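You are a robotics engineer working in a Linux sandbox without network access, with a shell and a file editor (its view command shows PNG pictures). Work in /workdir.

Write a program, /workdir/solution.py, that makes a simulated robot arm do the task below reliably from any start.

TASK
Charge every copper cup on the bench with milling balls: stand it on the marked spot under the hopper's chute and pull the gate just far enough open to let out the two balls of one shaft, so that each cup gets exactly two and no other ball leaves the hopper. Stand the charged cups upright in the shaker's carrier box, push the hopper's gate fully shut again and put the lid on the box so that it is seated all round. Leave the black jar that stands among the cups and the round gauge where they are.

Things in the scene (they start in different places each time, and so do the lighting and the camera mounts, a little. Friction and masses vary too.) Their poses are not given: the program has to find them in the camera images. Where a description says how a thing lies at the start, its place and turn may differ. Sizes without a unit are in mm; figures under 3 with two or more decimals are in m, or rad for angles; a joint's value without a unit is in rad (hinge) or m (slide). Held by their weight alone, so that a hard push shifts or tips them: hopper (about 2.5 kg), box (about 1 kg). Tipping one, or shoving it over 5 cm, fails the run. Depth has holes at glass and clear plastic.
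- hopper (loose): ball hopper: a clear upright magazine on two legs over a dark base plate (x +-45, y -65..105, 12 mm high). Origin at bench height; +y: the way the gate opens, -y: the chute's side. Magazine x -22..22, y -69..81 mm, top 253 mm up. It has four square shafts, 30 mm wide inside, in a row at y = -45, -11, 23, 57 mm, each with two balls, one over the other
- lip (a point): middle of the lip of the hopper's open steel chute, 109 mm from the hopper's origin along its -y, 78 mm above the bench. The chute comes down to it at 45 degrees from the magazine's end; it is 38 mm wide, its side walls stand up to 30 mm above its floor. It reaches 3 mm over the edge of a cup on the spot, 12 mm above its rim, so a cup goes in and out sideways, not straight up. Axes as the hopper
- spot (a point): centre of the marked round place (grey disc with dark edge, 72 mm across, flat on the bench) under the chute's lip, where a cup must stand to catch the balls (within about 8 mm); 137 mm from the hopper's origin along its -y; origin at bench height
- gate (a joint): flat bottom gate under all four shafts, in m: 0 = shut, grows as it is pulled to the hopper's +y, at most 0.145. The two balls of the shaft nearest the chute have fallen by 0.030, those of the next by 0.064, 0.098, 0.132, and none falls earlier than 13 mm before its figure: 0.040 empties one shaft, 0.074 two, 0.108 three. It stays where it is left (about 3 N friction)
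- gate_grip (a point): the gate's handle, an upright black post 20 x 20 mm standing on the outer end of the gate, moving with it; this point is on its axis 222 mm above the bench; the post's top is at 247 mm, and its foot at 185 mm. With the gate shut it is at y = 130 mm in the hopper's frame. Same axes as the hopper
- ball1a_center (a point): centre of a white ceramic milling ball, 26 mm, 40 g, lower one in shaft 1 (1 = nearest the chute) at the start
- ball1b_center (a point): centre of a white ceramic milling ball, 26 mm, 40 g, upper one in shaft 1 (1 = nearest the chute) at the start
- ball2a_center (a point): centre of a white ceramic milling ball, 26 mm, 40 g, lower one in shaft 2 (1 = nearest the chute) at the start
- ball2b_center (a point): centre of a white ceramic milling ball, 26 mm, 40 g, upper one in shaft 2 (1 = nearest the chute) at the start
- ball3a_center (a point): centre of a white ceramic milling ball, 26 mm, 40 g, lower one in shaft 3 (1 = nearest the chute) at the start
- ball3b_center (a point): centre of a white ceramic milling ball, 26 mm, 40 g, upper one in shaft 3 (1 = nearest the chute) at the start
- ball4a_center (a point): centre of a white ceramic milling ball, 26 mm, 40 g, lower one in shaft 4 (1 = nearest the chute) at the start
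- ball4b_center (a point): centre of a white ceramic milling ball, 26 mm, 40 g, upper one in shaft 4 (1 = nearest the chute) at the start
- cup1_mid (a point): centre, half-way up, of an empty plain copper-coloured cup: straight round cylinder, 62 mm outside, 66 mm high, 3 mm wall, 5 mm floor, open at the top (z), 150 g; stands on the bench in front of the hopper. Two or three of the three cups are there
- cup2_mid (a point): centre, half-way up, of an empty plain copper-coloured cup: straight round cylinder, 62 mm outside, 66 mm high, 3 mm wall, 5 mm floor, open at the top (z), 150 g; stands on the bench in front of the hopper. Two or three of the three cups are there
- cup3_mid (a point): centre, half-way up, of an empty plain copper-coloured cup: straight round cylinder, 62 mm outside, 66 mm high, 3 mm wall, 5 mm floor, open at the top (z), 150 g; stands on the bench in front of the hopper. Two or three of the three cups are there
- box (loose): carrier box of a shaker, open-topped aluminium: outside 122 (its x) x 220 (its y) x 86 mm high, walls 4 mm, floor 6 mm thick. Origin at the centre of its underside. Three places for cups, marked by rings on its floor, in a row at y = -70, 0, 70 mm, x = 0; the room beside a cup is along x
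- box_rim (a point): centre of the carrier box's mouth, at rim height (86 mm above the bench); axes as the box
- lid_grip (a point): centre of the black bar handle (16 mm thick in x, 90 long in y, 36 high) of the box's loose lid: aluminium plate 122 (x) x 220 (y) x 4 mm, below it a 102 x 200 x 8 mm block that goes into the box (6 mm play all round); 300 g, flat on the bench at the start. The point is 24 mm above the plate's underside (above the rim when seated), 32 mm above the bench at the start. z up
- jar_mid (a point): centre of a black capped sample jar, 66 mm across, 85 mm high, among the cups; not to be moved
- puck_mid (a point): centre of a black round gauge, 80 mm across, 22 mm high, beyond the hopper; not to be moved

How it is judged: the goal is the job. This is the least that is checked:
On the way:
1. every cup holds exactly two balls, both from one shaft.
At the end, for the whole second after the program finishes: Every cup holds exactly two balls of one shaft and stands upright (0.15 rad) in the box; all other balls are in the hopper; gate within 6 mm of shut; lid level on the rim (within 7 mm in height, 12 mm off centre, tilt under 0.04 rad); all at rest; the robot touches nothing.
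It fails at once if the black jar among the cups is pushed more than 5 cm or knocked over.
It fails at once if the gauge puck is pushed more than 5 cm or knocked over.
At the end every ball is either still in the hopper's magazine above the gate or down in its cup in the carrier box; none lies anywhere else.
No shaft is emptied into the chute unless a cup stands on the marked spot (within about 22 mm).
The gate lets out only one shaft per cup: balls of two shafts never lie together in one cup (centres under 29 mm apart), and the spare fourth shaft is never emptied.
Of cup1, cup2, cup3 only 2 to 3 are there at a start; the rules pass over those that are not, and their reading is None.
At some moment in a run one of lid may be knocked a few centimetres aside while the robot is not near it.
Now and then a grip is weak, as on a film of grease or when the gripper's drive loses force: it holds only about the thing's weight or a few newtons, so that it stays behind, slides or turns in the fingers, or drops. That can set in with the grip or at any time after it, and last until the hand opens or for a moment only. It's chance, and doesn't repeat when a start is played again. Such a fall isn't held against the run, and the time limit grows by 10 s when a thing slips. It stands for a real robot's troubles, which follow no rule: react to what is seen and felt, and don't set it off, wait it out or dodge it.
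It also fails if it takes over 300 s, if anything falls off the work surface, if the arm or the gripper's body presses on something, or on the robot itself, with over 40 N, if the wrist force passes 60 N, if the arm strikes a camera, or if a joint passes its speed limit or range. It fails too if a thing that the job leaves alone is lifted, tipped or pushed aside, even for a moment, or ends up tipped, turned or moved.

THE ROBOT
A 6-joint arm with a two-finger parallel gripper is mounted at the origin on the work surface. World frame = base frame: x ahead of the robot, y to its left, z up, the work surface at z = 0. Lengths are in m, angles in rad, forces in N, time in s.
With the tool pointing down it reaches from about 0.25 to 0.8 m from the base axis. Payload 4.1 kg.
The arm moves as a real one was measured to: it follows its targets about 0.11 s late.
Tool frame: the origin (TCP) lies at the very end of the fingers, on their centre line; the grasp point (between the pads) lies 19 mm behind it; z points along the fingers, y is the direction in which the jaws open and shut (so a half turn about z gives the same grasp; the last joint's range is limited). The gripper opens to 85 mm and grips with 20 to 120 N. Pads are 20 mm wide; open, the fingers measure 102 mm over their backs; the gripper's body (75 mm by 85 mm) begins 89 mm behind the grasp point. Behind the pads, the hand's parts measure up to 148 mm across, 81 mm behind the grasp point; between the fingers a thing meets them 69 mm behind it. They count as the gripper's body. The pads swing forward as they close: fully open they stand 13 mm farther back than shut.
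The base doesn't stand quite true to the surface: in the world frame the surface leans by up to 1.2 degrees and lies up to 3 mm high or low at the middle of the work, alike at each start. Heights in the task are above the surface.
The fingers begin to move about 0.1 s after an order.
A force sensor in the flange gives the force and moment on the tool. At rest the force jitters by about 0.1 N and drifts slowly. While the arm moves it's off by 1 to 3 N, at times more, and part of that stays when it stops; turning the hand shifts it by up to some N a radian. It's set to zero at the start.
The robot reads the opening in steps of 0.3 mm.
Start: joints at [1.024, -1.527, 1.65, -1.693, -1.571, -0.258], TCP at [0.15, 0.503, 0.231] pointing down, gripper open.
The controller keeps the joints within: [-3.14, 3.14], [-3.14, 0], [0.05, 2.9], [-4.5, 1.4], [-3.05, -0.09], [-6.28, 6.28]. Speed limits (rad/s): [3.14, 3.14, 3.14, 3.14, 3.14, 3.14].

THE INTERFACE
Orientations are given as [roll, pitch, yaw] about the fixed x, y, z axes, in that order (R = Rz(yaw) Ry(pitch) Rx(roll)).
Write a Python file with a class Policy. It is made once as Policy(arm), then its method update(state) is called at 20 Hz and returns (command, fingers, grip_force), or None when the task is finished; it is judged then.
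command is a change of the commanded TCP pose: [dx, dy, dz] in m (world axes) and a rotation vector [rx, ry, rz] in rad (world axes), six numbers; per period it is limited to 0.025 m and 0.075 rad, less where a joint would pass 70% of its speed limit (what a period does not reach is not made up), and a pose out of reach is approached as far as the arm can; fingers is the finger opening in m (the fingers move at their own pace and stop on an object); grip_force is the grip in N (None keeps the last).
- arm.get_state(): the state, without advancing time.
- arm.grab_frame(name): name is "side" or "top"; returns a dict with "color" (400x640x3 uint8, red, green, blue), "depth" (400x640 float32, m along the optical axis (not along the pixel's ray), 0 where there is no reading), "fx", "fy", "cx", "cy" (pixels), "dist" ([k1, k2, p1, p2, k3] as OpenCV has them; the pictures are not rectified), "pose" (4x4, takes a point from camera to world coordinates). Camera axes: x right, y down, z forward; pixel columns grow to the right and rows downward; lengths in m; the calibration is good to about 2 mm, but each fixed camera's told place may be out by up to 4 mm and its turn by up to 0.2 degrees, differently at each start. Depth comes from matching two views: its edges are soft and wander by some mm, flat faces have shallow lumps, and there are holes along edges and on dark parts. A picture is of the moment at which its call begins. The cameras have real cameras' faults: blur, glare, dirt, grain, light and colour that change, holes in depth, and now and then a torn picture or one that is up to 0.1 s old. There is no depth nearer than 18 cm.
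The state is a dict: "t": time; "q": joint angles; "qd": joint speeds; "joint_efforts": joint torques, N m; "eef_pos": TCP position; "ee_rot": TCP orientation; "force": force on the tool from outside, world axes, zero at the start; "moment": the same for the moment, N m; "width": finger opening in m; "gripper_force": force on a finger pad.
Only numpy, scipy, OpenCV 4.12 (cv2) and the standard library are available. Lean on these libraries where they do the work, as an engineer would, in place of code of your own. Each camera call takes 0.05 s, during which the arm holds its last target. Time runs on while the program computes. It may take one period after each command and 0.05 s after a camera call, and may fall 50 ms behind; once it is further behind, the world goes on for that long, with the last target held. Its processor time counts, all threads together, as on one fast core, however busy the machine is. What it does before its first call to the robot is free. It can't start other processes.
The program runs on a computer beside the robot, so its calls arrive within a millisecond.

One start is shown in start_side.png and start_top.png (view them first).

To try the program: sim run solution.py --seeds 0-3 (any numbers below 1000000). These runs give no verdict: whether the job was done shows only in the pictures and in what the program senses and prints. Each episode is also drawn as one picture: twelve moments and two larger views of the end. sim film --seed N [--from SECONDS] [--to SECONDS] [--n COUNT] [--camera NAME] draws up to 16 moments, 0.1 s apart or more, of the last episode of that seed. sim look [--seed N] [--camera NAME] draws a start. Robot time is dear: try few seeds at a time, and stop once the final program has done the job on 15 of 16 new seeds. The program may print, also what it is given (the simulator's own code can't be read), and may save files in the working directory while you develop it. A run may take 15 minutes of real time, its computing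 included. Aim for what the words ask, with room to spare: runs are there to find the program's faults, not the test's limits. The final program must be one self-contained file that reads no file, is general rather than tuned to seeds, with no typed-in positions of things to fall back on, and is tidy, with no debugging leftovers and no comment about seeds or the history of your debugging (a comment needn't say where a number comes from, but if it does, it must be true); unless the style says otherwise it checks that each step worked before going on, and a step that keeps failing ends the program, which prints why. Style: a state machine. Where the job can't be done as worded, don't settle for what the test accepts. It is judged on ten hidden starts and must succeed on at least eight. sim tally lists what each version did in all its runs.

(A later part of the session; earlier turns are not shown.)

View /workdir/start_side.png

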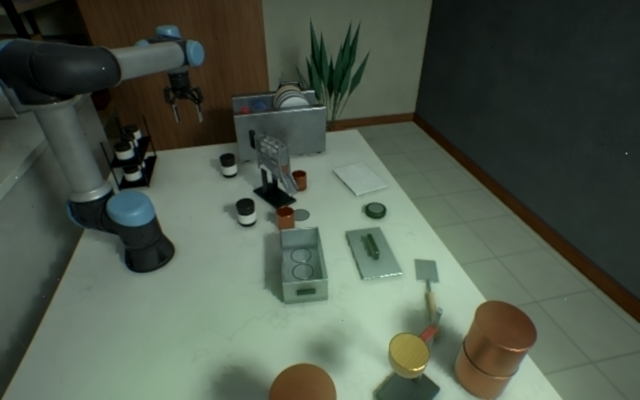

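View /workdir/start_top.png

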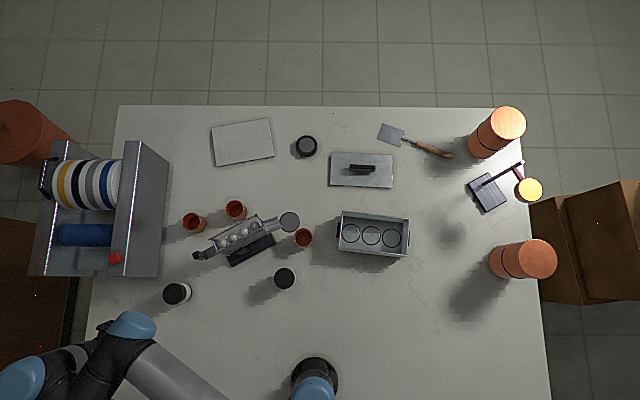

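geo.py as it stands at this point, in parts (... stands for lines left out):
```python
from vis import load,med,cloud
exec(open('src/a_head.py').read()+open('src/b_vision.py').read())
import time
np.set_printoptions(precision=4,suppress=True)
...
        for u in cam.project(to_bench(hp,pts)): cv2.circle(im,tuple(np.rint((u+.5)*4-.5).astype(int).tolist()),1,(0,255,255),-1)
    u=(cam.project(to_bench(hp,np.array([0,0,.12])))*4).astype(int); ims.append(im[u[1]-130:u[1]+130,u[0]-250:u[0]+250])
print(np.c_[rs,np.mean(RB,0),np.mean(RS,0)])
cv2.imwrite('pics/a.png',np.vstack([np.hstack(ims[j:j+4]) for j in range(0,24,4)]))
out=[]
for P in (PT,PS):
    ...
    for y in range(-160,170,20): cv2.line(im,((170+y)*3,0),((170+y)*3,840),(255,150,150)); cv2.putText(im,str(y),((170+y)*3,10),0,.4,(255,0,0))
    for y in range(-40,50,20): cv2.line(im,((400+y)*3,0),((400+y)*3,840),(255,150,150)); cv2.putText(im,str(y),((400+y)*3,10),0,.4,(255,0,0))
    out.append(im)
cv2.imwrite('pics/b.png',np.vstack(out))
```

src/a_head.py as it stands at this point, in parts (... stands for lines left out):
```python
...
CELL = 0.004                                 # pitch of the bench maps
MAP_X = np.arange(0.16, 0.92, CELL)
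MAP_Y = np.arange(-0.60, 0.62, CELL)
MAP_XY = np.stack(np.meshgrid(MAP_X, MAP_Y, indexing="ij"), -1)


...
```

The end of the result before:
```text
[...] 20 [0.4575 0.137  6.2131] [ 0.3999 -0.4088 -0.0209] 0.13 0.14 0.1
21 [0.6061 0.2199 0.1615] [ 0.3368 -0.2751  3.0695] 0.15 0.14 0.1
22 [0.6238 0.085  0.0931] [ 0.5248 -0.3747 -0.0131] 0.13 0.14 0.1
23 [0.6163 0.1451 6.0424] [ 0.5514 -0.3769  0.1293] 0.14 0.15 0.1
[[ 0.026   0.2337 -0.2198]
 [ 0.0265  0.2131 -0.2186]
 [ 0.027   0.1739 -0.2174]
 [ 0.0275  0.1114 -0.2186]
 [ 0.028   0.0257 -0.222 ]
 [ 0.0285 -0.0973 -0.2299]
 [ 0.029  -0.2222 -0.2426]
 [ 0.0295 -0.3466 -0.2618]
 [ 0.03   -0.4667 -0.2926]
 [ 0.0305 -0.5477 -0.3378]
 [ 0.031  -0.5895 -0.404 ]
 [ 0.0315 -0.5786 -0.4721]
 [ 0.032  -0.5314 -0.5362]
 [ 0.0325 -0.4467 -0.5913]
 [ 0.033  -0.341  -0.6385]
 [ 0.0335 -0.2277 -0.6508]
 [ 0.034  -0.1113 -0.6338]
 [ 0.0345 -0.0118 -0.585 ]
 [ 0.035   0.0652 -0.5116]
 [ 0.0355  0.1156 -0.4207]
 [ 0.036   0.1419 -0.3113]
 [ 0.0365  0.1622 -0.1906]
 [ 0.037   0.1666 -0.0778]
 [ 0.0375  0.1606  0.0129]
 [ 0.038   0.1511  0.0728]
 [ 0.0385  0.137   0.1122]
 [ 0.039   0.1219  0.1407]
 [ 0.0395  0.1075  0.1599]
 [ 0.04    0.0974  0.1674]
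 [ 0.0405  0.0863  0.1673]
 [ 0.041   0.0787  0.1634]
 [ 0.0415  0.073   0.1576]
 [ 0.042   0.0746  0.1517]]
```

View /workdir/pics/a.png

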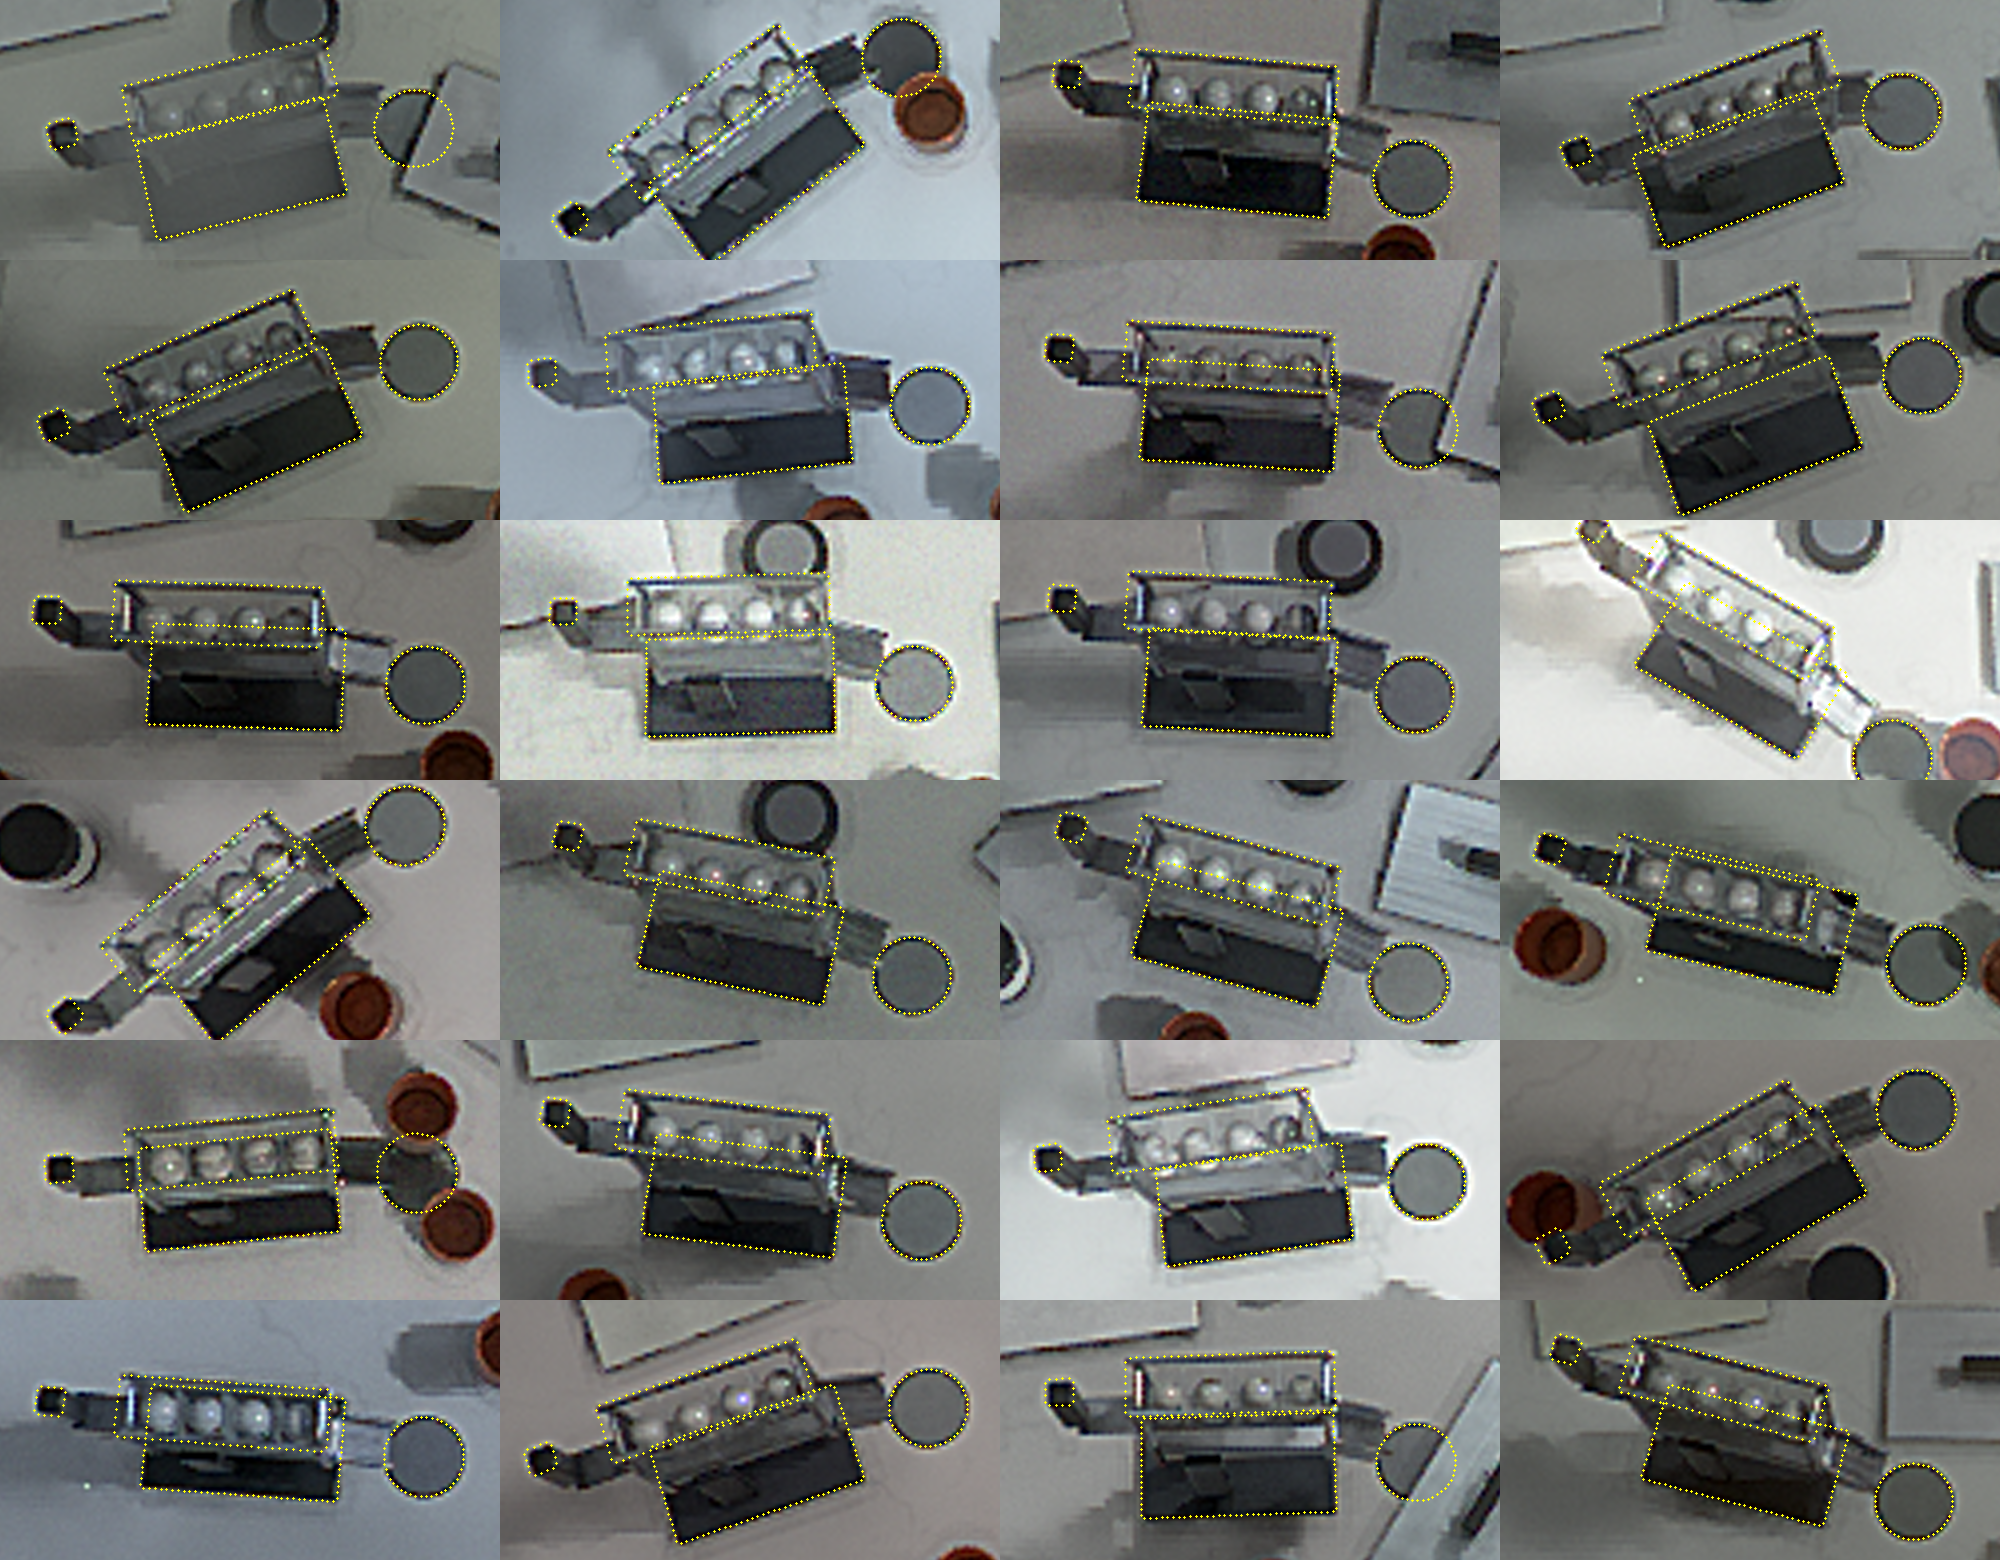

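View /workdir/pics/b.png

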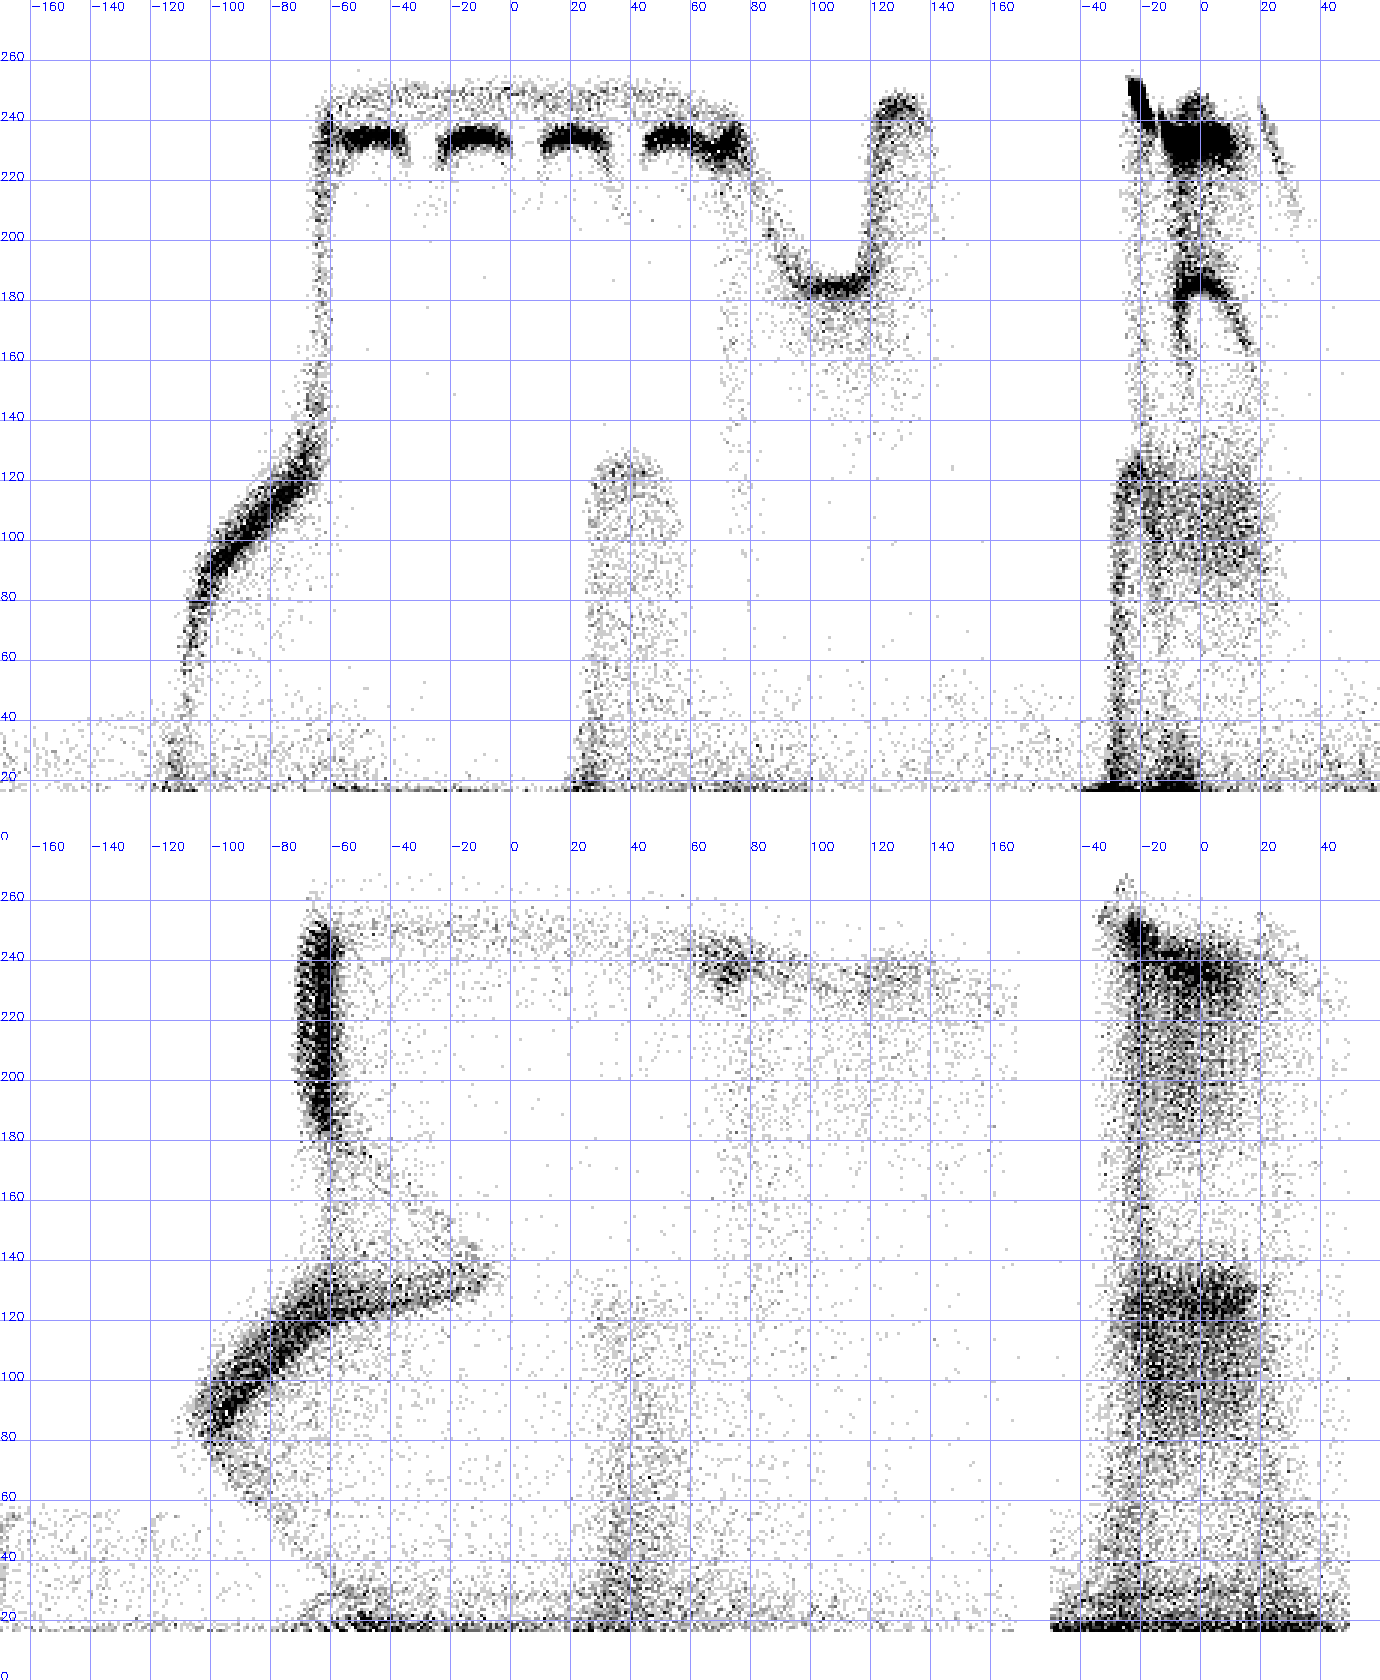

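```bash
cd /workdir; python3 - <<'E'
s=open('src/b_vision.py').read()
s=s[:s.index("class View:")]+'''class View:
    """Several pictures merged into height, brightness and redness images."""

    def __init__(self, camera, frames):
        self.camera = camera
        self.points = camera.rays * merge_depth(frames)[..., None] + camera.eye.astype(np.float32)
        x, y, z = np.moveaxis(self.points, -1, 0)
        self.on_map = (x > MAP_X[0]) & (x < MAP_X[-1]) & (y > MAP_Y[0]) & (y < MAP_Y[-1]) & (z < TALLEST)
        self.height = np.nan_to_num(z)
        bare = np.flatnonzero(self.on_map & (np.abs(z) < 0.005))[::20]
        balanced = [f["color"] / np.median(f["color"].reshape(-1, 3)[bare], 0).clip(1) for f in frames]
        colour = np.sort(np.array(balanced, np.float32), 0)[1:-1].mean(0)
        grey = colour.mean(-1)
        self.light = np.log(grey + 0.15)
        self.red = colour[..., 0] - (colour[..., 1] + colour[..., 2]) / 2
        self.copper = self.red / (grey + 0.15)
        self.relief = self.to_map(self.height)

    def to_map(self, image):
        """Plan view of an image: the largest value that falls into each map cell."""
        cells = np.rint((self.points[self.on_map][:, :2] - MAP_XY[0, 0]) / CELL).astype(int)
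        plan = np.zeros(MAP_XY.shape[:2], np.float32)
        np.maximum.at(plan, tuple(cells.T), image[self.on_map])
        return plan

    def sample(self, image, points):
        pixels = self.camera.project(points)
        return ndimage.map_coordinates(image, np.moveaxis(pixels[..., ::-1], -1, 0), order=1, mode="nearest")

    def visible(self, points, ceiling):
        """Whether nothing higher than the ceiling stands between the points and the camera."""
        return self.sample(self.height, points) < ceiling


@dataclass
class Mark:
    """An outline on a thing: rows of points across it, and the weights that detect it."""
    image: np.ndarray
    points: np.ndarray
    weights: np.ndarray
    ceiling: float


FALLING = ((-0.003, -0.001, 0.001, 0.003), (0.5, 0.5, -0.5, -0.5))
RISING = (FALLING[0], (-0.5, -0.5, 0.5, 0.5))
DARK_LINE = ((-0.0045, -0.0008, 0.0008, 0.0045), (0.5, -0.5, -0.5, 0.5))


def mark(image, outline, z, profile, contrast, ceiling):
    (xy, normals), (offsets, weights) = outline, profile
    rows = xy[:, None] + normals[:, None] * np.array(offsets)[:, None]
    return Mark(image, with_z(rows, z), np.array(weights) / contrast, ceiling)


def circle(radius, centre_y=0.0, count=48):
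    normals = unit(np.linspace(0, 2 * np.pi, count, endpoint=False)).T
    return normals * radius + (0.0, centre_y), normals


def rectangle(half_x, half_y, centre_y=0.0, pitch=0.005):
    xy, normals = [], []
    for normal, half, reach in (((1, 0), half_x, half_y), ((0, 1), half_y, half_x)):
        along = np.linspace(0.003 - reach, reach - 0.003, max(6, int(2 * reach / pitch)))
        for sign in (-1, 1):
            xy.append(sign * half * np.array(normal) + np.outer(along, normal[::-1]))
            normals.append(np.tile(sign * np.array(normal), (len(along), 1)))
    return np.concatenate(xy) + (0.0, centre_y), np.concatenate(normals)


def silhouette(view, pose, outline, low, high):
    """Heights at which an upright prism shows its outline: its foot on the camera's side, else its top."""
    xy, normals = outline
    facing = ((to_local(pose, view.camera.eye[:2]) - xy) * normals).sum(1) > 0
    return np.where(facing, low, high)[:, None]


def fit_marks(view, marks, pose, search, lever=None):
    """Shift a flat pose (and turn it, given a lever arm) until the marks lie on their images.

    Returns the pose and how clearly the marks show there, from 0 to 1."""
    pose = np.array(pose, float)
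    shown = [m.points[view.visible(to_bench(pose, m.points), m.ceiling).all(1)] for m in marks]
    count = sum(map(len, shown))
    if count < 8:
        return pose, 0.0

    def moved(step):
        return pose + (step[0], step[1], step[2] / lever if lever else 0.0)

    def cost(step):
        return -sum(np.tanh(view.sample(m.image, to_bench(moved(step), points)) @ m.weights).sum()
                    for m, points in zip(marks, shown) if len(points)) / count

    size = 3 if lever else 2
    start = optimize.brute(cost, [(-search, search)] * size, Ns=2 * round(search / 0.003) + 1, finish=None)
    simplex = start + np.vstack([np.zeros(size), 0.0012 * np.eye(size)])
    best = optimize.minimize(cost, start, method="Nelder-Mead",
                             options=dict(initial_simplex=simplex, xatol=1e-4, fatol=1e-3, maxfev=120))
    return moved(best.x), -best.fun


def local_grid(reach, pitch=CELL):
    axis = np.arange(-round(reach / pitch), round(reach / pitch) + 1) * pitch
    return np.stack(np.meshgrid(axis, axis, indexing="ij"), -1)


def cover(plan, pattern):
    pattern = pattern.astype(np.float32)
    return cv2.filter2D(plan.astype(np.float32), -1, pattern / pattern.clip(0).sum(),
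                        borderType=cv2.BORDER_CONSTANT)


def match_shape(layers, reach, period, name):
    """Flat pose at which the weight patterns of the (map, pattern) layers cover their maps best."""
    grid = local_grid(reach)

    def best_of(yaws, low, high):
        found = []
        for yaw in yaws:
            local = to_local((0.0, 0.0, yaw), grid)
            score = np.prod([cover(plan[low[0]:high[0], low[1]:high[1]], pattern(local)).clip(0)
                             for plan, pattern in layers], 0)
            found.append((score.max(), low + np.unravel_index(score.argmax(), score.shape), yaw))
        return max(found, key=lambda item: item[0])

    _, cell, yaw = best_of(np.arange(0, period, 0.14), np.zeros(2, int), MAP_XY.shape)
    margin = len(grid) // 2 + 6
    score, cell, yaw = best_of(yaw + np.linspace(-0.1, 0.1, 11), (cell - margin).clip(0), cell + margin)
    if score < 0.25:
        raise Trouble(f"the {name} is not to be seen")
    return np.append(MAP_XY[tuple(cell)], wrap(yaw, period))


def band(plan, low, high):
    return (plan > low) & (plan < high)


def find_hopper(view):
    """Flat pose of the hopper, its gate being shut."""
    def top(p):
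        return within(p, 0.022, 0.075, 0.006) + 2.0 * within(p, 0.012, 0.030, 0.112) \\
            - 0.5 * (within(p, 0.060, 0.150, 0.020) & ~within(p, 0.030, 0.112, 0.036))

    tall = band(view.relief, 0.170, 0.275)
    groups = ndimage.label(ndimage.binary_dilation(tall, iterations=2))[0]
    tall &= ~np.isin(groups, np.concatenate([groups[0], groups[-1], groups[:, 0], groups[:, -1]]))
    pose = match_shape([(tall, top)], 0.18, 2 * np.pi, "hopper")
    for search in (0.006, 0.003):
        pose = fit_marks(view, hopper_marks(view, pose) + [post_mark(view, pose, 0.0)], pose, search, 0.12)[0]
    return pose


def hopper_marks(view, pose):
    base = rectangle(0.045, 0.085, 0.020)
    return [mark(view.light, base, silhouette(view, pose, base, 0.0, 0.012), RISING, 0.5, 0.025),
            mark(view.light, circle(0.034, SPOT_Y, 72), 0.0, DARK_LINE, 0.3, 0.008)]


def post_mark(view, pose, gate):
    post = rectangle(0.010, 0.010, POST_Y + gate, pitch=0.002)
    return mark(view.light, post, silhouette(view, pose, post, POST_TOP - 0.010, POST_TOP), RISING, 0.3, 0.27)


def find_gate(view, hopper):
    """How far the gate is open, from where the top of its post is."""
    p = to_local(hopper, view.points[band(view.height, 0.232, 0.256)])
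    along = p[within(p, 0.016, 0.095, POST_Y + 0.070), 1]
    if len(along) < 6:
        raise Trouble("the gate's post is not to be seen")
    gate = np.median(along) - POST_Y
    shifted = fit_marks(view, [post_mark(view, hopper, gate)], hopper, 0.003)[0]
    return gate + to_local(hopper, shifted[:2])[1]


def shaft_is_full(view, hopper, shaft):
    """Whether a ball lies above the gate in a shaft; an empty shaft shows only clear walls."""
    p = to_local(hopper, view.points[band(view.height, 0.195, 0.243)])
    return within(p, 0.009, 0.008, SHAFT_Y[shaft]).sum() >= 10


def find_box(view):
    def walls(p):
        return (within(p, 0.063, 0.112) & ~within(p, 0.054, 0.103)) - 0.15 * within(p, 0.045, 0.094)

    pose = match_shape([(band(view.relief, 0.035, 0.100), walls)], 0.135, np.pi, "box")
    rings = [mark(view.light, circle(CUP_R, y), BOX_FLOOR, DARK_LINE, 0.3, 0.022) for y in (-0.07, 0.0, 0.07)]
    return fit_marks(view, rings, pose, 0.006, 0.1)[0]


def find_lid(view, rest=0.0):
    """Flat pose of the lid, its underside being level at the given height."""
    def plate(p):
        return within(p, 0.058, 0.107) & ~within(p, 0.016, 0.053)

    def bar(p):
        return within(p, 0.007, 0.043) - 0.3 * (within(p, 0.030, 0.070) & ~within(p, 0.016, 0.053))

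    relief = cv2.medianBlur(view.relief, 3) - rest
    pose = match_shape([(band(relief, 0.006, 0.020), plate), (band(relief, 0.026, 0.060), bar)], 0.125, np.pi, "lid")
    handle, low, high = rectangle(0.008, 0.045, pitch=0.002), rest + LID_PLATE_TOP, rest + LID_TOP
    marks = [mark(view.light, handle, silhouette(view, pose, handle, low, high), RISING, 0.6, high + 0.01),
             mark(view.height, rectangle(*BOX_HALF, pitch=0.008), low - 0.004, FALLING, 0.008, low + 0.012)]
    return fit_marks(view, marks, pose, 0.006, 0.1)[0]


def fit_cup(view, xy, floor=0.0):
    """Centre of the upright cup near xy, and how clearly its outline shows."""
    pose, wall = np.append(xy, 0.0), circle(CUP_R)
    inside = to_bench(pose, with_z(circle(0.8 * CUP_R)[0], floor + CUP_H))
    contrast = max(np.percentile(view.sample(view.red, inside), 75), 0.05)
    for search in (0.009, 0.003):
        z = silhouette(view, pose, wall, floor, floor + CUP_H)
        pose, clear = fit_marks(view, [mark(view.red, wall, z, FALLING, contrast, floor + CUP_H + 0.008)], pose, search)
    return pose[:2], clear


def find_cups(view):
    """Rough centres of the copper-coloured things of a cup's size."""
    low = ndimage.maximum_filter(view.height, 3) < 0.125
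    copper = ndimage.binary_closing(view.to_map(((view.copper > 0.10) & low).astype(np.float32)) > 0)
    radius = np.linalg.norm(local_grid(0.04), axis=-1)
    score = cover(copper, radius < CUP_R) * (cover(band(view.relief, 0.025, 0.09), radius < CUP_R + CELL) > 0.12)
    score[cover(view.relief > 0.125, radius < 0.04) > 0.45] = 0
    centres = []
    while score.max() > 0.35:
        centres.append(MAP_XY[np.unravel_index(score.argmax(), score.shape)])
        score[distance(MAP_XY, centres[-1]) < 0.054] = 0
    return centres
'''
open('src/b_vision.py','w').write(s)
s=open('src/a_head.py').read()
s=s.replace("MAP_XY = np","TALLEST = 0.33                               # anything higher is the arm itself\nMAP_XY = np")
open('src/a_head.py','w').write(s)
E
cat > geo.py <<'E'
from vis import load,med,cloud
exec(open('src/a_head.py').read()+open('src/b_vision.py').read())
import time
np.set_printoptions(precision=4,suppress=True)
ims=[];ci=[];li=[]
for i in range(24):
    d=load(i); t=time.process_time(); cam=Camera(d['top'][:5]); v=View(cam,d['top'][:5]); hp=find_hopper(v); bx=find_box(v); lid=find_lid(v); cups=[fit_cup(v,c) for c in find_cups(v)]
    print(i,round(time.process_time()-t,2),lid,'gate %.4f'%find_gate(v,hp),[bool(shaft_is_full(v,hp,k)) for k in range(4)],[(to_local(hp,c),round(float(q),2)) for c,q in cups])
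    im=cv2.resize(med(d['top'])[0][...,::-1],None,fx=6,fy=6,interpolation=cv2.INTER_CUBIC)
    def dr(pose,pts):
        for u in cam.project(to_bench(pose,pts)): cv2.circle(im,tuple(np.rint((u+.5)*6-.5).astype(int).tolist()),1,(0,255,255),-1)
    dr(lid,with_z(rectangle(*BOX_HALF)[0],.012)); dr(lid,with_z(rectangle(.008,.045)[0],.05))
    for c,q in cups:
        dr(np.append(c,0),with_z(circle(.031,count=24)[0],.066))
    for c,q in cups:
        u=(cam.project(with_z(c,.04))*6).astype(int); ci.append(im[u[1]-85:u[1]+85,u[0]-85:u[0]+85])
    u=(cam.project(with_z(lid[:2],.01))*6).astype(int); li.append(cv2.resize(im[u[1]-220:u[1]+220,u[0]-220:u[0]+220],(330,330),interpolation=cv2.INTER_AREA))
while len(ci)%10: ci.append(ci[0]*0)
cv2.imwrite('pics/a.png',np.vstack([np.hstack(ci[j:j+10]) for j in range(0,len(ci),10)]))
cv2.imwrite('pics/b.png',np.vstack([np.hstack(li[j:j+6]) for j in range(0,24,6)]))
E
python3 geo.py
```

View /workdir/pics/a.png

View /workdir/pics/b.png

```text
0 0.7 [ 0.5952 -0.1723 -0.4217] gate 0.0002 [True, True, True, True] [(array([-0.1733, -0.0017]), 0.5), (array([-0.0629,  0.2639]), 0.59)]
1 0.67 [ 0.6439 -0.1332 -0.1168] gate -0.0005 [True, True, True, True] [(array([-0.1423, -0.1876]), 0.43), (array([-0.0632, -0.1251]), 0.41)]
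2 0.68 [ 0.6995 -0.1726 -0.2225] gate -0.0011 [True, True, True, True] [(array([-0.0857, -0.1296]), 0.43), (array([-0.1423, -0.0459]), 0.46)]
3 0.7 [ 0.664  -0.2733  0.1875] gate 0.0006 [True, True, True, True] [(array([-0.1909, -0.0333]), 0.53), (array([-0.1412,  0.1016]), 0.5), (array([-0.0817,  0.2431]), 0.49)]
4 0.7 [ 0.5721 -0.1441  0.2852] gate 0.0002 [True, True, True, True] [(array([-0.1423,  0.082 ]), 0.49), (array([-0.1686, -0.0679]), 0.51), (array([-0.1752, -0.1643]), 0.46), (array([-0.3816, -0.3072]), 0.2)]
5 0.69 [ 0.673  -0.2013 -0.3113] gate -0.0006 [True, True, True, True] [(array([-0.1135, -0.0516]), 0.4), (array([-0.1122, -0.21  ]), 0.43)]
6 0.7 [ 0.634  -0.1711  1.2537] gate 0.0004 [True, True, True, True] [(array([-0.1627,  0.1518]), 0.44), (array([-0.1629,  0.0097]), 0.5), (array([-0.3401,  0.3305]), 0.66)]
7 0.7 [ 0.614  -0.2405  0.1135] gate -0.0001 [True, True, True, True] [(array([-0.2203, -0.0835]), 0.49), (array([-0.2332,  0.1856]), 0.56)]
8 0.69 [ 0.6341 -0.1737 -0.3248] gate 0.0004 [True, True, True, True] [(array([-0.1213, -0.2567]), 0.49), (array([-0.0799, -0.1677]), 0.48), (array([-0.1232,  0.2236]), 0.49)]
9 0.68 [ 0.6671 -0.2516  0.047 ] gate 0.0005 [True, True, True, True] [(array([-0.131 , -0.1879]), 0.42), (array([-0.1715,  0.0061]), 0.47), (array([-0.1365,  0.309 ]), 0.53)]
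10 0.67 [ 0.6206 -0.2     0.9713] gate -0.0002 [True, True, True, True] [(array([-0.2461,  0.1011]), 0.4), (array([-0.2084,  0.0032]), 0.44), (array([-0.18  , -0.1023]), 0.48)]
11 0.67 [ 0.6686 -0.2396  0.0806] gate -0.0018 [True, True, True, True] [(array([-0.2322,  0.0862]), 0.47), (array([ 0.0284, -0.1982]), 0.43)]
12 0.72 [ 0.6653 -0.1682 -0.7783] gate -0.0002 [True, True, True, True] [(array([-0.1053, -0.0112]), 0.44), (array([-0.0763, -0.253 ]), 0.43), (array([-0.1819, -0.2572]), 0.54)]
13 0.69 [ 0.6849 -0.2263 -0.774 ] gate 0.0004 [True, True, True, True] [(array([-0.1899,  0.1305]), 0.54), (array([-0.1555, -0.2047]), 0.53), (array([-0.1465, -0.0848]), 0.53)]
14 0.69 [ 0.6661 -0.1606 -0.2419] gate -0.0001 [True, True, True, True] [(array([-0.252 ,  0.0661]), 0.42), (array([-0.1259, -0.1999]), 0.58), (array([-0.1129,  0.022 ]), 0.49)]
15 0.7 [ 0.6888 -0.1356  1.5835] gate 0.0009 [True, True, True, True] [(array([ 0.0085, -0.2162]), 0.58), (array([ 0.1288, -0.3834]), 0.47), (array([-0.0598,  0.171 ]), 0.48)]
16 0.68 [ 0.6822 -0.1993  1.0517] gate 0.0003 [True, True, True, True] [(array([-0.0532, -0.1634]), 0.54), (array([-0.0669,  0.2896]), 0.52), (array([ 0.047 , -0.1438]), 0.44), (array([-0.1424,  0.148 ]), 0.3)]
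17 0.68 [ 0.5871 -0.2122 -1.3032] gate -0.0014 [True, True, True, True] [(array([-0.1852,  0.0527]), 0.39), (array([-0.1288, -0.204 ]), 0.49), (array([-0.1175,  0.1231]), 0.56)]
18 0.7 [ 0.7019 -0.1304  0.6861] gate 0.0008 [True, True, True, True] [(array([-0.1838,  0.0449]), 0.47), (array([-0.1683, -0.1657]), 0.48)]
19 0.7 [ 0.6643 -0.125   0.4691] gate -0.0007 [True, True, True, True] [(array([-0.123 , -0.3238]), 0.54), (array([0.0701, 0.1717]), 0.66)]
20 0.69 [ 0.6848 -0.1446 -1.0172] gate -0.0006 [True, True, True, True] [(array([ 0.0953, -0.2034]), 0.43), (array([-0.0001, -0.3213]), 0.47)]
21 0.73 [ 0.6367 -0.1319 -0.2382] gate 0.0002 [True, True, True, True] [(array([-0.1661, -0.3609]), 0.47), (array([-0.1645, -0.1213]), 0.53), (array([-0.1835,  0.0283]), 0.55)]
22 0.71 [ 0.6059 -0.1172  1.0719] gate -0.0005 [True, True, True, True] [(array([-0.1252, -0.011 ]), 0.42), (array([-0.1499,  0.1118]), 0.43), (array([-0.2295, -0.2237]), 0.43)]
23 0.72 [ 0.7003 -0.0742 -0.0025] gate 0.0007 [True, True, True, True] [(array([-0.0126, -0.2855]), 0.53), (array([-0.3593,  0.1015]), 0.51), (array([-0.2403,  0.0306]), 0.47), (array([-0.1727, -0.1514]), 0.51)]
```

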